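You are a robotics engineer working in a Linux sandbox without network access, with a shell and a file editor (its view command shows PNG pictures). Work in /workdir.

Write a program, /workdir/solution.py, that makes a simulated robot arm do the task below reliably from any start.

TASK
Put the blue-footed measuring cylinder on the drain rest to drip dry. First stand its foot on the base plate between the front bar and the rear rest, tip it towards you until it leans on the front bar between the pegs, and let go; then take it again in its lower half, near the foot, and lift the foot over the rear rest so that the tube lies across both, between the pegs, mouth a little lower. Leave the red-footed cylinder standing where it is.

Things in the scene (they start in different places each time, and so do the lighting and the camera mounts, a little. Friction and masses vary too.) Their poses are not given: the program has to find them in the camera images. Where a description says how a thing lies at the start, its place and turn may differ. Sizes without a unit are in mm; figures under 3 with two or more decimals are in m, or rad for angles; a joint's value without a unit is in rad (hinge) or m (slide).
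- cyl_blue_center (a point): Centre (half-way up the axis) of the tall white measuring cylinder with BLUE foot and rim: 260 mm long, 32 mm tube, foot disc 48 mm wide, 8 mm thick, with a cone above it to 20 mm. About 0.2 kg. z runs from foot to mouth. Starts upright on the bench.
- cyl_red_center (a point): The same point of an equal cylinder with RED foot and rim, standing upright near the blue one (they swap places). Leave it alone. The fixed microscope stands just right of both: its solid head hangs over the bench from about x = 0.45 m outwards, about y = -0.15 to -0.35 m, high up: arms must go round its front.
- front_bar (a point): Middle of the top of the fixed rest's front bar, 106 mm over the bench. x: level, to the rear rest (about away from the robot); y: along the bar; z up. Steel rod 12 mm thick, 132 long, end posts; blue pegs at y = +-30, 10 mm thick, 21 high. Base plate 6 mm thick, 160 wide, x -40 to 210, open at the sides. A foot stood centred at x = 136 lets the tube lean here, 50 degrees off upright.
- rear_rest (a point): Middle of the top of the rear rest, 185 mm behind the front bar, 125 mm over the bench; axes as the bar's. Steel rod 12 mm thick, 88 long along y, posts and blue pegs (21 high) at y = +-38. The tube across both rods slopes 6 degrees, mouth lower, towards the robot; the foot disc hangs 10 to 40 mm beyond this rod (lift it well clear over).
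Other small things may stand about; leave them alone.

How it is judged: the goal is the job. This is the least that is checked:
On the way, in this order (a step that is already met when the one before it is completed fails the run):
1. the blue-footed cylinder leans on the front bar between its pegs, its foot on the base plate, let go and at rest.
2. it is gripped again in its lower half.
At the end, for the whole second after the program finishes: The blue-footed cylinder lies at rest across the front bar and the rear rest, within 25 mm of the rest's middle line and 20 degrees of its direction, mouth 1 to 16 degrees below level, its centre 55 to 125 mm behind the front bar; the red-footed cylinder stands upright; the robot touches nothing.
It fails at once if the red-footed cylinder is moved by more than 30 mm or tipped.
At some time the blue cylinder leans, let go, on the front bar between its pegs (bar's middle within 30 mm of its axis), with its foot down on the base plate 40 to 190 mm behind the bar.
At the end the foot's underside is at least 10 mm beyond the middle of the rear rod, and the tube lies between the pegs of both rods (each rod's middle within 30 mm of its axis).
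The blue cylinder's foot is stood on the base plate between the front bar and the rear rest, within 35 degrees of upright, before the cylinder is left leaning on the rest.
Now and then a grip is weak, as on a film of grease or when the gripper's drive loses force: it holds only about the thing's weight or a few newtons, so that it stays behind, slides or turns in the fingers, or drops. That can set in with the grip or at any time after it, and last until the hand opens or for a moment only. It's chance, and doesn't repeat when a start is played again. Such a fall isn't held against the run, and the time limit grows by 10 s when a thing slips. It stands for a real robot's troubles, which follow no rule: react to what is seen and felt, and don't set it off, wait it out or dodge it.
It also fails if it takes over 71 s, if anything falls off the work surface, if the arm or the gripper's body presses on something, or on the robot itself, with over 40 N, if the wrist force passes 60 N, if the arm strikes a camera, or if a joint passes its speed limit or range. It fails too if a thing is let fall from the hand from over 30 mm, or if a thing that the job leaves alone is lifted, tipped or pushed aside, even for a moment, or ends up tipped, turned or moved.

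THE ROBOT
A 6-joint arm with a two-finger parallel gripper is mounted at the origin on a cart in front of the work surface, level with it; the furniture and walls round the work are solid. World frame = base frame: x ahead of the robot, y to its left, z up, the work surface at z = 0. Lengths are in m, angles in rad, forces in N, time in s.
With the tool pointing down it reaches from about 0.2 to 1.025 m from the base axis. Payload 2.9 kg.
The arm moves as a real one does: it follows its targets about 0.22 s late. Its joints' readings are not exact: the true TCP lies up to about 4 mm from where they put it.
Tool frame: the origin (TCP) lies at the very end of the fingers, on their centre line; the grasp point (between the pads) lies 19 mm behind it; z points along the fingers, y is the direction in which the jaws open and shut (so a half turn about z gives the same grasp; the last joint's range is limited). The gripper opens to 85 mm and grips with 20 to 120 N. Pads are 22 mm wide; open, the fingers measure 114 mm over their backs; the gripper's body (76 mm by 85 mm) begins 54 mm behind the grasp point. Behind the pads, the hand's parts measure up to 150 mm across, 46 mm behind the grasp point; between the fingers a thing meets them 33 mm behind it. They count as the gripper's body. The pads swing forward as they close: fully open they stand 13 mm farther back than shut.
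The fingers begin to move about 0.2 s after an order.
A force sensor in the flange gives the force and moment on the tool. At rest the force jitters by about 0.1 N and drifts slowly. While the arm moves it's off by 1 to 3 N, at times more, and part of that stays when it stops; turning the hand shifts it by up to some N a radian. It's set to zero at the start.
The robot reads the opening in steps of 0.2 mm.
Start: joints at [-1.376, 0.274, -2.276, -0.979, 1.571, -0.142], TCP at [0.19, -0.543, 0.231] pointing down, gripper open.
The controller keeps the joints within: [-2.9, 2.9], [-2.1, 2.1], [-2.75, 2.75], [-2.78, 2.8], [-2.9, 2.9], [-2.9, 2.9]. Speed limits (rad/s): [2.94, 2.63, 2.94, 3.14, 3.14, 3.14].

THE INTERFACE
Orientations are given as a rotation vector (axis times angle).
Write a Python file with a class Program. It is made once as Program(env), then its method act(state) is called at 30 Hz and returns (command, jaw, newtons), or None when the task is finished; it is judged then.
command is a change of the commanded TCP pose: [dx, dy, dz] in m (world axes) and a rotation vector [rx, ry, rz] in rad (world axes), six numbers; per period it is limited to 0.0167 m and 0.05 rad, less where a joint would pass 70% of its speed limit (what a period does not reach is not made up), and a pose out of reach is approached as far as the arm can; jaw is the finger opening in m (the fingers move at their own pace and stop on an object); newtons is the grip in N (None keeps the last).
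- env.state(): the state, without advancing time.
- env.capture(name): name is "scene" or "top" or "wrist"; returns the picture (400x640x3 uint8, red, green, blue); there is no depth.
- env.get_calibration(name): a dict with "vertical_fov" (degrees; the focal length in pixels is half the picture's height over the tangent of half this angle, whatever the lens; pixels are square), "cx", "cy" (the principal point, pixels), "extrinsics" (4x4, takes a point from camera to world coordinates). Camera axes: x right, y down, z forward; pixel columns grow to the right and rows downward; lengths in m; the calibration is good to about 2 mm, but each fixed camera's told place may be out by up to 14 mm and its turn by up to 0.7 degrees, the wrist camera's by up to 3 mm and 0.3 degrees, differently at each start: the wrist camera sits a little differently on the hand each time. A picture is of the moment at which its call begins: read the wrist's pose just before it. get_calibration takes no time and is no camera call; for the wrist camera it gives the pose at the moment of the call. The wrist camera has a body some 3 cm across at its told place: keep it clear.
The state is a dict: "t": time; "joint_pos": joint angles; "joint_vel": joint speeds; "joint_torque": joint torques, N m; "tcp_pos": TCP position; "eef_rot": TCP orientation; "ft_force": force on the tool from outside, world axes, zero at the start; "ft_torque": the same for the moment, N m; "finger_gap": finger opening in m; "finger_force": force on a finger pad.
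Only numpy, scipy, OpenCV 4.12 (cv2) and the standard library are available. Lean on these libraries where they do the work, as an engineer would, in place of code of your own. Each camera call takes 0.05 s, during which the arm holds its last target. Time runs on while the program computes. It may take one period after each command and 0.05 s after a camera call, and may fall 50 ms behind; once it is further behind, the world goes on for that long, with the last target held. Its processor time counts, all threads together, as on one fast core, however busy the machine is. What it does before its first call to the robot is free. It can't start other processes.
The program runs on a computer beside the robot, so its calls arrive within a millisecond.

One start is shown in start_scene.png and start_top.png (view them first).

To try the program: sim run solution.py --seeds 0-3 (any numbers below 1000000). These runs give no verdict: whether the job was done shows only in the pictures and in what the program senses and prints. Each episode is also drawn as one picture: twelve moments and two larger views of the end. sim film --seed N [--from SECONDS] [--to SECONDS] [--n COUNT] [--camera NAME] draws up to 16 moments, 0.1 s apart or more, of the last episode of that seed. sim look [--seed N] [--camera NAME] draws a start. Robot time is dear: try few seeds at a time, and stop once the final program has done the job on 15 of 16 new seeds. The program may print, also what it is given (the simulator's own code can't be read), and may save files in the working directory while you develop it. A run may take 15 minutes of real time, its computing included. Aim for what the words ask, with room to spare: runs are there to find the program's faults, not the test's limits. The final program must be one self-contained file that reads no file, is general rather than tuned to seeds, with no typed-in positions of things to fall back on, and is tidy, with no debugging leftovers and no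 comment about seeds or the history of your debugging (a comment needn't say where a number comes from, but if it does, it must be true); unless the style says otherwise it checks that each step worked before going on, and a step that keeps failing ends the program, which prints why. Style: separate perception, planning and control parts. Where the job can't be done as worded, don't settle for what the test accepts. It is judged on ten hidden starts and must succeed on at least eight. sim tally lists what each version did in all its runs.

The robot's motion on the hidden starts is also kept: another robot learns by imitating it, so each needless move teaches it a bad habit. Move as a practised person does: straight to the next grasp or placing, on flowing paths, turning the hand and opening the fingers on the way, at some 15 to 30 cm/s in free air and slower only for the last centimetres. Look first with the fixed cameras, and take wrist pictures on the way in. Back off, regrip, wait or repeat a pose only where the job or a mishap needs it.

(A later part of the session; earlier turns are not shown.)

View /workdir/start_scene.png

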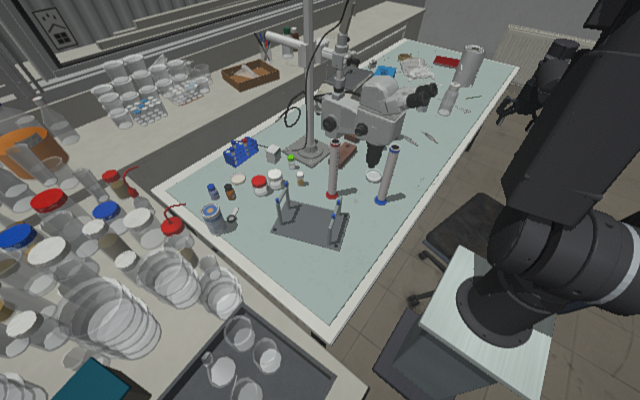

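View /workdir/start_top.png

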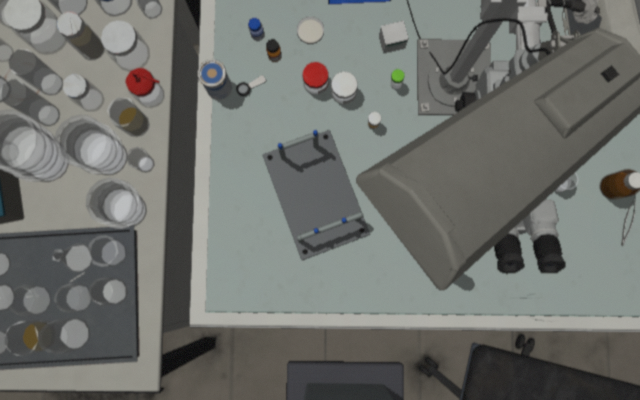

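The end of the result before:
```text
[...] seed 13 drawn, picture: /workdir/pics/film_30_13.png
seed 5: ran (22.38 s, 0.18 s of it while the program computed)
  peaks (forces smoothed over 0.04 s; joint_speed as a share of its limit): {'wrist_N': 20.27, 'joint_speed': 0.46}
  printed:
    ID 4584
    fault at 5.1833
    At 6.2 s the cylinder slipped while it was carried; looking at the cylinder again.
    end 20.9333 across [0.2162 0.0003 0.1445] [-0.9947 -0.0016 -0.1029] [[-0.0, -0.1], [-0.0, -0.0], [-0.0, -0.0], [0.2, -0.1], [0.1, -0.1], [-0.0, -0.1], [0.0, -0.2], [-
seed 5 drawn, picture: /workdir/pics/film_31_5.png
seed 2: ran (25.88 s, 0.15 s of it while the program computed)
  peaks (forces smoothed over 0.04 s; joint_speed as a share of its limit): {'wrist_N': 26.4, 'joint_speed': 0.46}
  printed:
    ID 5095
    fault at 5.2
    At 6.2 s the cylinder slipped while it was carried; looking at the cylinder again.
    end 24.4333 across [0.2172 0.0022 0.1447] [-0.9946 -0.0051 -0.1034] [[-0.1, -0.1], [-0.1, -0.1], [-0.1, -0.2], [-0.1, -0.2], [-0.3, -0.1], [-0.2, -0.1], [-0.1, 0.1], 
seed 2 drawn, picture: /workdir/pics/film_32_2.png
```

```bash
cd /workdir; python3 -c "
from dev.u import *
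trace('3611',13.7,22.5,3)"; sim film --seed 2 --from 5 --to 14 --n 12
```

View /workdir/pics/film_30_13.png

View /workdir/pics/film_32_2.png

```text
13.77 [609.5 250.2 137.4] [19.6  9.8  4.5] F [ 1.7 -2.2 -0.7] M [-0.06  0.44  0.04] 32.9 0.0
13.87 [620.  255.4 140.1] [9.2 4.6 1.7] F [ 0.5 -1.3 -0.8] M [0.   0.5  0.08] 32.9 0.1
13.97 [626.  258.6 143.2] [ 3.1  1.4 -1.4] F [ 0.4 -1.6 -0.3] M [-0.04  0.44  0.03] 32.9 0.0
14.22 [629.2 261.  144.4] [-0.1 -0.8 -1.6] F [ 0.5 -2.4 -1.2] M [-0.05  0.45  0.05] 32.9 0.0
14.32 [629.6 261.3 144.5] [ 0.7 -0.2  1.8] F [ 0.3 -2.4 -1.4] M [-0.05  0.45  0.05] 32.9 0.0
14.42 [629.9 261.4 145.2] [4.7 2.3 5.6] F [ 1.1 -2.4 -2.3] M [-0.03  0.46  0.05] 32.9 0.0
14.52 [630.8 262.9 149.1] [11.6  5.1  4.7] F [ 0.8 -1.6 -1.8] M [-0.03  0.43  0.04] 32.9 0.0
14.62 [634.5 264.6 151.8] [16.7  7.7  3. ] F [ 1.1 -2.6 -1.9] M [-0.06  0.46  0.04] 32.9 0.0
14.72 [640.7 266.9 153. ] [17.3  8.4 -0.3] F [-0.1 -2.7 -1.1] M [-0.09  0.48  0.04] 32.9 0.0
14.82 [648.4 269.9 151.7] [13.2  7.  -3.3] F [-0.5 -2.3 -0.1] M [-0.08  0.52  0.03] 32.9 0.0
14.92 [655.7 272.5 152.2] [ 7.3  5.1 -7.8] F [-12.8  -5.7   3.7] M [-0.46  1.53 -0.34] 32.9 6.9
15.02 [660.7 274.3 151.2] [  2.9   3.6 -10.8] F [-4.6 -4.3  5. ] M [-0.34  0.38 -0.26] 32.9 3.2
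15.12 [663.5 275.8 148.3] [  0.4   2.2 -11.9] F [-6.7 -7.  10.4] M [-0.65 -0.03 -0.53] 32.9 5.9
15.22 [664.8 276.2 145.2] [ -1.    1.7 -11.2] F [-14.5 -11.1  19.2] M [-1.14  0.21 -0.71] 33.1 14.5
15.32 [665.5 275.9 142.7] [-0.2  0.1  0.3] F [-25.4 -17.5  31.5] M [-1.92  0.33 -1.16] 33.1 23.1
15.42 [665.7 275.8 141.6] [-0.4  0.3  0.6] F [-16.8 -18.3  17. ] M [-2.26  1.02 -1.2 ] 33.1 22.9
15.52 [665.8 275.4 141.9] [-0.6  0.6 -0.5] F [-19.6 -10.3   2.4] M [-1.25  3.16 -0.41] 33.1 15.7
15.62 [665.8 275.  142.2] [-0.6  1.1 -1.6] F [-16.6  -9.1   1. ] M [-0.94  2.79 -0.28] 33.1 11.6
15.72 [666.  275.  142.2] [-0.8  1.  -2.3] F [-17.3 -10.1   2.2] M [-1.16  2.71 -0.43] 33.1 13.2
15.82 [666.1 275.  142.1] [-0.9  1.  -3.1] F [-18.2 -11.5   3.8] M [-1.3   2.72 -0.55] 33.1 14.1
15.92 [666.2 275.  142.1] [-1.   1.  -3.9] F [-18.9 -12.1   5.7] M [-1.43  2.56 -0.64] 33.1 15.0
16.02 [666.4 275.  142. ] [-1.1  1.  -4.6] F [-19.5 -13.5   8.6] M [-1.63  2.32 -0.8 ] 33.1 16.5
16.12 [666.5 275.1 141.9] [-1.3  1.   1.6] F [-20.8 -15.5  12.3] M [-1.8   2.   -0.95] 33.1 18.1
16.22 [666.5 275.1 142. ] [-1.3  0.9  1.5] F [-19.9 -14.8   4.6] M [-1.79  2.74 -0.89] 33.1 16.5
16.32 [666.9 275.2 143.1] [-1.6  0.8  0.4] F [-6.3 -7.8 -0.3] M [-0.94  1.37 -0.54] 36.7 4.1
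16.42 [667.3 275.6 145. ] [-2.1  0.5 -1.4] F [ 0.4 -2.2 -0.6] M [-0.05  0.41  0.05] 51.2 0.0
16.52 [667.1 275.7 145.2] [-2.9  0.3 -0.6] F [ 1.2 -1.4 -1.1] M [-0.03  0.41  0.05] 61.9 0.0
16.77 [665.5 275.1 144.7] [-6.8  0.8  6.6] F [ 1.7 -1.8 -0.2] M [-0.03  0.41  0.06] 61.9 0.0
16.87 [664.4 274.8 145.5] [-15.9   0.8  19.5] F [ 2.  -1.2 -1. ] M [-0.05  0.4   0.03] 61.9 0.0
16.97 [659.4 275.7 149.8] [-24.   -0.4  36.9] F [ 2.4 -3.1 -1.2] M [-0.06  0.42  0.06] 61.9 0.0
17.07 [650.  277.2 161. ] [-25.8  -2.3  51.3] F [ 1.2 -0.7 -2.4] M [-0.03  0.42  0.06] 61.9 0.0
17.17 [638.8 277.4 179.9] [-22.   -2.7  59.3] F [ 0.9 -1.5 -0.7] M [-0.02  0.42  0.05] 61.9 0.0
17.27 [628.1 277.3 202.4] [-15.   -2.7  64.6] F [ 0.6 -0.2 -0.9] M [-0.04  0.44  0.04] 61.9 0.0
17.37 [619.8 277.2 227.9] [-7.2 -3.5 67. ] F [ 0.9 -1.3 -2.5] M [-0.01  0.45  0.02] 61.9 0.0
17.47 [614.9 276.9 254.8] [-1.9 -9.7 64. ] F [-0.  -2.  -0.6] M [-0.02  0.42  0.07] 61.9 0.0
17.57 [612.8 275.8 280.8] [  0.6 -16.9  54.3] F [ 0.7 -1.2 -0.6] M [-0.01  0.43  0.07] 61.9 0.0
17.67 [612.9 272.2 306. ] [  1.  -22.4  42.1] F [-0.1 -0.2 -0.1] M [-0.01  0.4   0.03] 61.9 0.0
17.77 [612.4 264.5 325.9] [  1.9 -24.2  33.2] F [ 1.4 -2.4 -0.7] M [-0.01  0.36  0.05] 61.9 0.0
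17.87 [612.2 255.6 340.9] [  2.6 -25.4  27.9] F [-0.1 -1.8  0.5] M [0.01 0.38 0.03] 61.9 0.0
17.97 [612.9 246.7 353.8] [  2.4 -27.   24.1] F [-0.  -1.  -0.1] M [0.   0.35 0.04] 61.9 0.0
18.07 [613.6 237.  364.5] [  2.3 -28.5  21.8] F [ 1.6 -1.3  0.3] M [0.02 0.31 0.04] 61.9 0.0
18.17 [614.  226.7 373.9] [  2.5 -30.1  20.5] F [ 2.  -2.  -0.2] M [0.02 0.3  0.06] 61.9 0.0
18.27 [614.5 215.9 382.6] [  2.6 -32.1  19.8] F [ 1.9 -1.2 -1.1] M [0.04 0.23 0.04] 61.9 0.0
18.37 [615.1 204.3 390.9] [  2.7 -34.2  19.2] F [ 0.5 -0.8 -0.7] M [0.02 0.24 0.05] 61.9 0.0
18.47 [615.8 191.8 399. ] [  2.7 -34.6  17.8] F [ 1.7 -1.7 -0.3] M [0.02 0.2  0.06] 61.9 0.0
18.57 [616.6 178.8 407.2] [  2.2 -28.   12.8] F [ 1.1 -1.7 -0.2] M [0.02 0.18 0.05] 61.9 0.0
18.67 [617.8 166.5 415.6] [  1.  -15.7   4.4] F [ 2.6 -3.5 -0.6] M [-0.04  0.08  0.05] 61.9 0.0
18.77 [618.7 158.  421.7] [ 0.1 -7.3 -1.7] F [ 1.3 -1.8  0.4] M [-0.04  0.07  0.01] 61.9 0.0
19.38 [618.8 150.8 422.9] [-1.5  0.4  5.1] F [ 1.8 -1.2 -0.2] M [-0.01  0.08  0.04] 61.9 0.0
19.48 [618.5 150.6 422.4] [-5.9  8.7  7.1] F [ 1.3 -1.   0.2] M [-0.01  0.09  0.03] 61.9 0.0
19.63 [616.7 152.8 423.1] [ -8.7  23.4 -27.1] F [ 1.9 -1.8  0.1] M [-0.04  0.06  0.04] 72.3 0.0
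19.73 [614.8 159.6 422.6] [ -8.7  27.  -52.6] F [ 1.  -3.3  3.4] M [-0.06  0.08  0.05] 76.0 0.0
19.83 [611.9 171.8 407. ] [ -7.4  24.6 -63.2] F [ 0.7 -2.5  3.8] M [0.02 0.09 0.06] 76.0 0.0
19.98 [605.1 188.4 362. ] [ -2.5  22.1 -57.7] F [ 4.2  0.4 -0.3] M [0.08 0.09 0.06] 76.0 0.0
20.08 [603.6 197.4 338.5] [ -2.2  22.2 -60.7] F [ 1.2 -2.5  1.6] M [0.03 0.05 0.07] 76.0 0.0
20.18 [602.4 207.4 312.5] [ -2.2  20.9 -61.2] F [ 1.6 -3.2  1.4] M [0.08 0.05 0.07] 76.0 0.0
20.33 [599.  221.2 270.5] [ -0.3  19.6 -59.3] F [ 1.8 -2.3 -0.5] M [0.12 0.06 0.08] 76.0 0.0
20.43 [598.1 229.1 247. ] [ -0.3  19.1 -62.8] F [ 2.5 -2.7  1. ] M [0.09 0.07 0.06] 76.0 0.0
20.53 [597.3 238.  220.2] [ -0.1  16.5 -63.3] F [ 3.4 -1.3  0.4] M [0.12 0.05 0.06] 76.0 0.0
20.68 [594.5 249.  177.2] [  3.2   7.5 -60.9] F [ 3.  -0.4  0.3] M [0.16 0.08 0.07] 76.0 0.0
20.78 [594.3 254.1 153.2] [  4.9  -3.  -56.8] F [ 2.  -1.3  1.2] M [0.19 0.08 0.07] 76.0 0.0
20.88 [595.5 254.4 126.4] [  4.9  -7.3 -44.8] F [ 3.  -1.3  0.6] M [0.17 0.03 0.07] 76.0 0.0
21.03 [593.8 251.1  90.7] [  7.7  -8.2 -24.4] F [ 2.5 -1.1 -0.2] M [0.19 0.09 0.05] 76.0 0.0
21.13 [594.4 248.2  76.4] [  7.7  -7.2 -17.1] F [ 2.7 -1.   0.8] M [0.17 0.07 0.05] 76.0 0.0
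21.23 [595.6 245.4  65.5] [  6.9  -5.8 -12. ] F [ 2.9 -0.7  0.6] M [0.18 0.06 0.05] 76.0 0.0
21.38 [597.4 240.8  54.8] [ 5.5 -2.6 -6.7] F [ 1.6 -0.5  1.5] M [0.15 0.09 0.03] 76.0 0.0
21.48 [598.6 238.4  50.6] [ 4.3 -0.2 -2.5] F [ 3.  -0.8  0.9] M [0.16 0.1  0.06] 76.0 0.0
21.58 [600.6 237.2  48.2] [ 2.3  1.  -0.1] F [ 2.5 -1.4  0.4] M [0.16 0.06 0.05] 76.0 0.0
21.68 [602.2 237.   47.7] [0.7 1.2 0.4] F [ 2.2 -0.9  1.1] M [0.17 0.07 0.05] 68.0 0.0
21.78 [602.9 237.   48.1] [-0.   1.2  0. ] F [ 2.2 -1.1  0.8] M [0.17 0.08 0.05] 53.3 0.0
21.88 [603.1 237.1  48.2] [-0.1  1.2 -0.1] F [ 2.3 -0.8  1.1] M [0.17 0.08 0.06] 38.0 0.0
21.98 [603.1 237.1  48.3] [-0.2  1.1 -0.2] F [4.  0.1 0.8] M [ 0.42 -0.1   0.13] 31.4 22.8
22.13 [603.1 237.1  48.3] [-2.1  0.5  2.9] F [ 3.8 -0.1  1.2] M [ 0.36 -0.12  0.14] 31.4 22.7
22.23 [603.8 237.8  49.1] [-6.5 -1.4  8.4] F [ 3.1 -1.1 -1.5] M [0.29 0.03 0.06] 31.4 22.6
22.33 [603.3 238.5  51.7] [-11.6  -3.6  15.7] F [ 3.6 -0.7 -2. ] M [ 0.31 -0.02  0.08] 31.4 22.5
22.48 [596.2 237.2  59.8] [-11.6  -4.2  21.8] F [ 2.7 -0.4 -0.9] M [0.27 0.07 0.07] 31.4 22.5
picture: /workdir/pics/part_1_2.png
```

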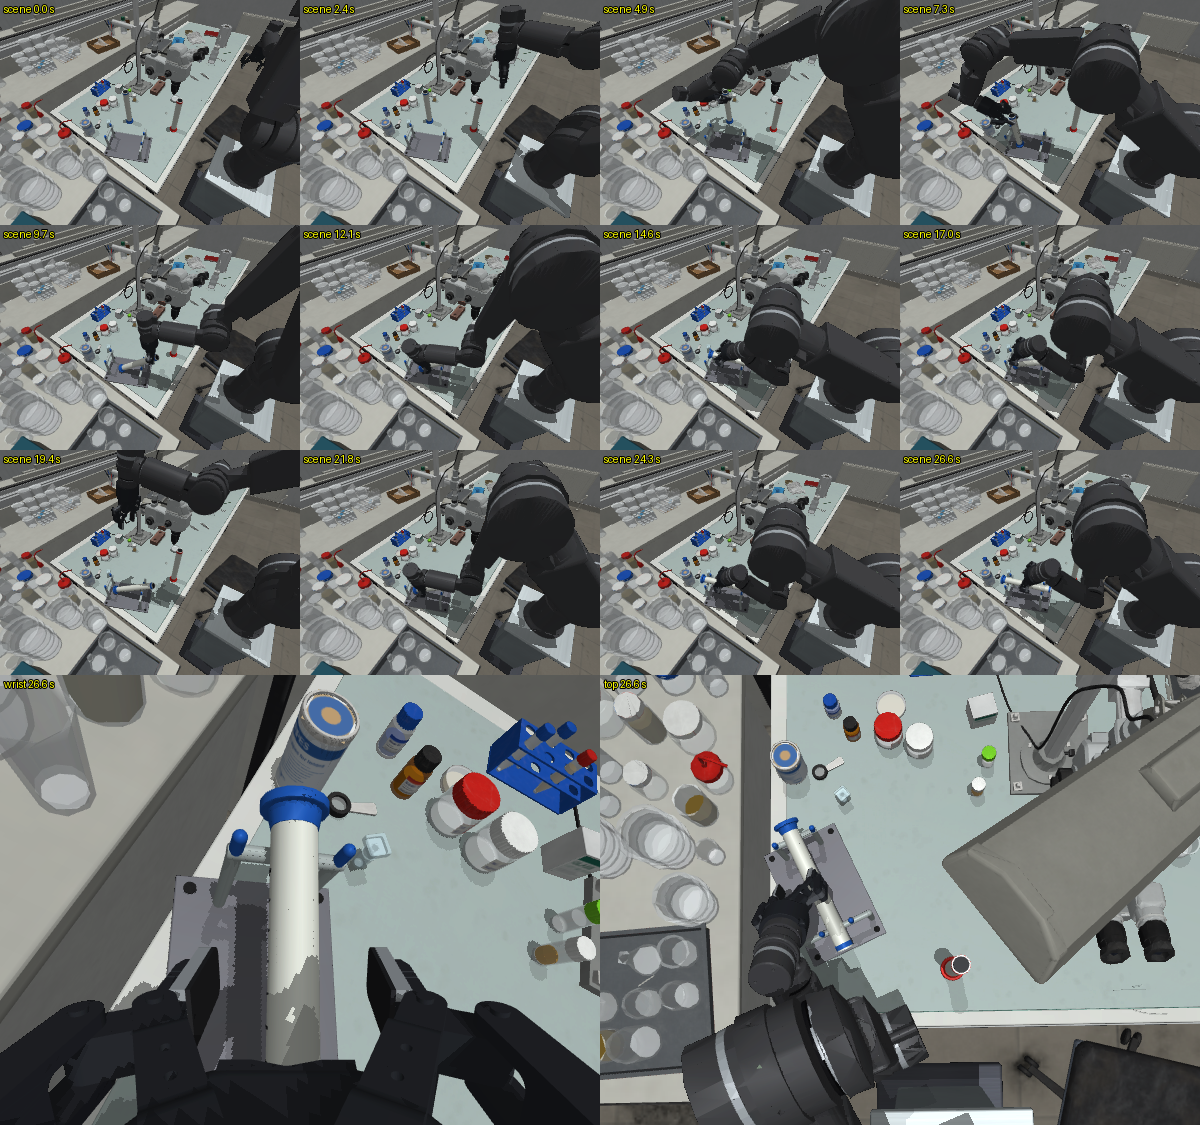

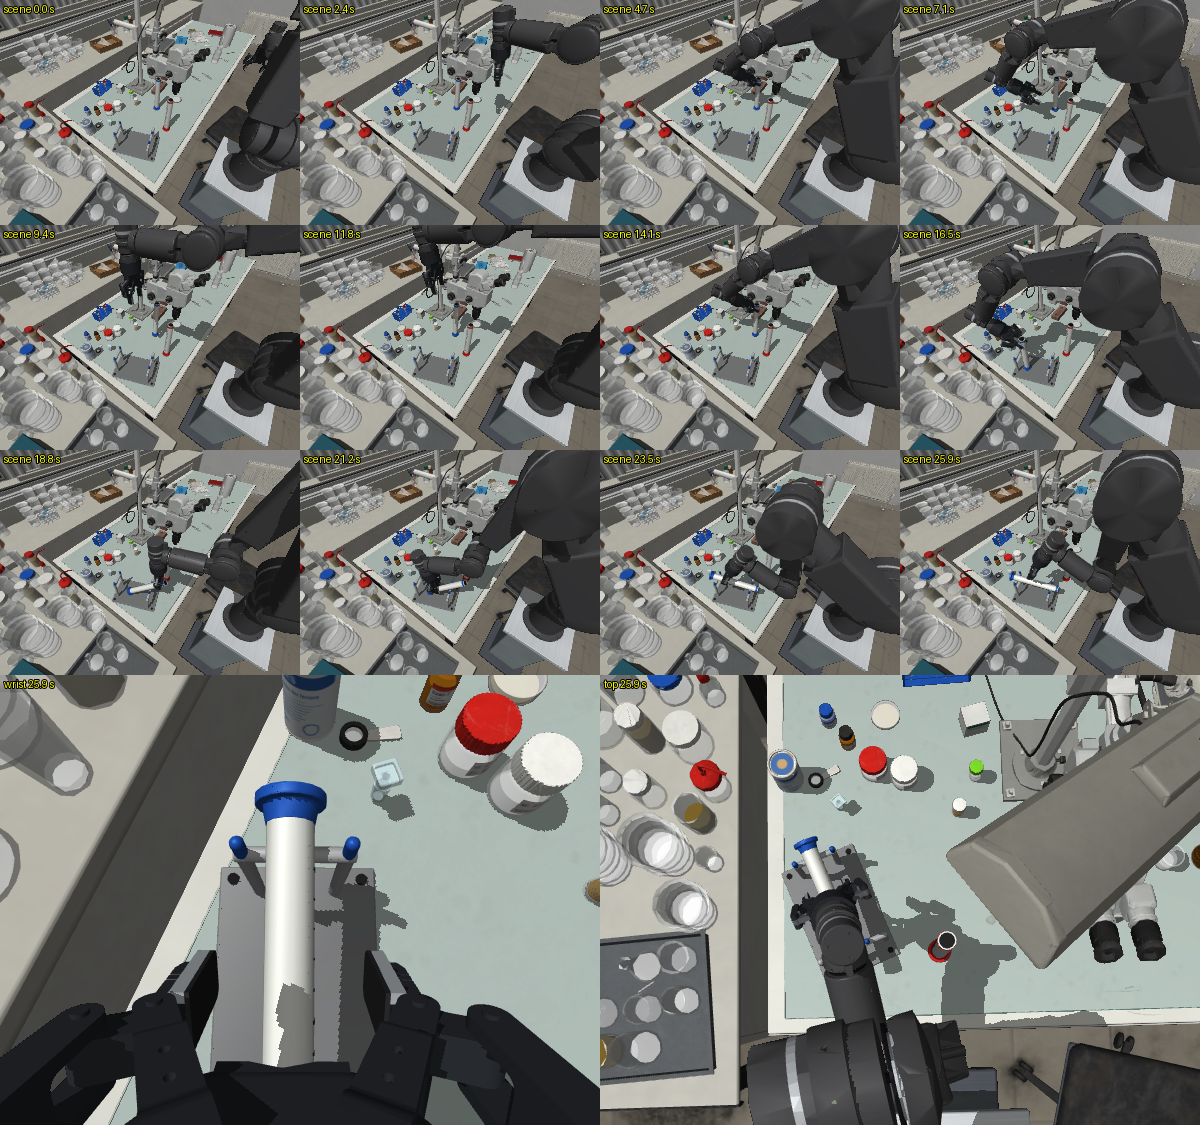

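```bash
cd /workdir; python3 - <<'E'
from dev.replay import *
o=S.Scene.search_blue
def f(s,V):
    r=o(s,V);print(r,s.support,s.blue[:3,[3,2]].T.ravel(),[s._loose_blobs(v,'blue').round().tolist() for v in V]);return r
S.Scene.search_blue=f
replay('5095',13)
P=[p for p in load('5095')[1] if p[1]>6.3][:9]
L=[]
for n,t,c,im in P:
    im=im.copy();cv2.putText(im,'%.1f'%t,(3,25),0,.8,(255,255,0),2);L.append(im)
sv('d/a.png',grid(L,3))
E
```

View /workdir/d/a.png

```text
Traceback (most recent call last):
  File "<stdin>", line 6, in <module>
  File "/workdir/dev/replay.py", line 9, in replay
    if s['t']>T or P.act(s) is None: break
                   ~~~~~^^^
  File "/workdir/solution.py", line 1002, in act
    return next(self.steps, None)
  File "/workdir/solution.py", line 1016, in run
    trouble = yield from step()
              ^^^^^^^^^^^^^^^^^
  File "/workdir/solution.py", line 1154, in stand_and_lean
    if not (yield from self.move_held(planner.carry(arm.target, grip), 0.20, grip, RIM, 0.004)):
            ^^^^^^^^^^^^^^^^^^^^^^^^^^^^^^^^^^^^^^^^^^^^^^^^^^^^^^^^^^^^^^^^^^^^^^^^^^^^^^^^^^
  File "/workdir/solution.py", line 1121, in move_held
    return (yield from arm.follow(path, speed, creep=0.05, interrupt=slipped,
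            ^^^^^^^^^^^^^^^^^^^^^^^^^^^^^^^^^^^^^^^^^^^^^^^^^^^^^^^^^^^^^^^^^
  File "/workdir/solution.py", line 960, in follow
    if interrupt and interrupt():
                     ~~~~~~~~~^^
  File "/workdir/solution.py", line 1112, in slipped
    if not (view := self.wrist_view_every(0.27)):
                    ~~~~~~~~~~~~~~~~~~~~~^^^^^^
  File "/workdir/solution.py", line 1049, in wrist_view_every
    return self.view("wrist")
           ~~~~~~~~~^^^^^^^^^
  File "/workdir/solution.py", line 1037, in view
    view = View(self.env, name)
  File "/workdir/solution.py", line 130, in __init__
    calibration = env.get_calibration(name)
  File "/workdir/dev/replay.py", line 4, in get_calibration
    def get_calibration(s,n): assert s.p[0][0]==n; return s.p[0][2]
                                     ^^^^^^^^^^^^
AssertionError
```

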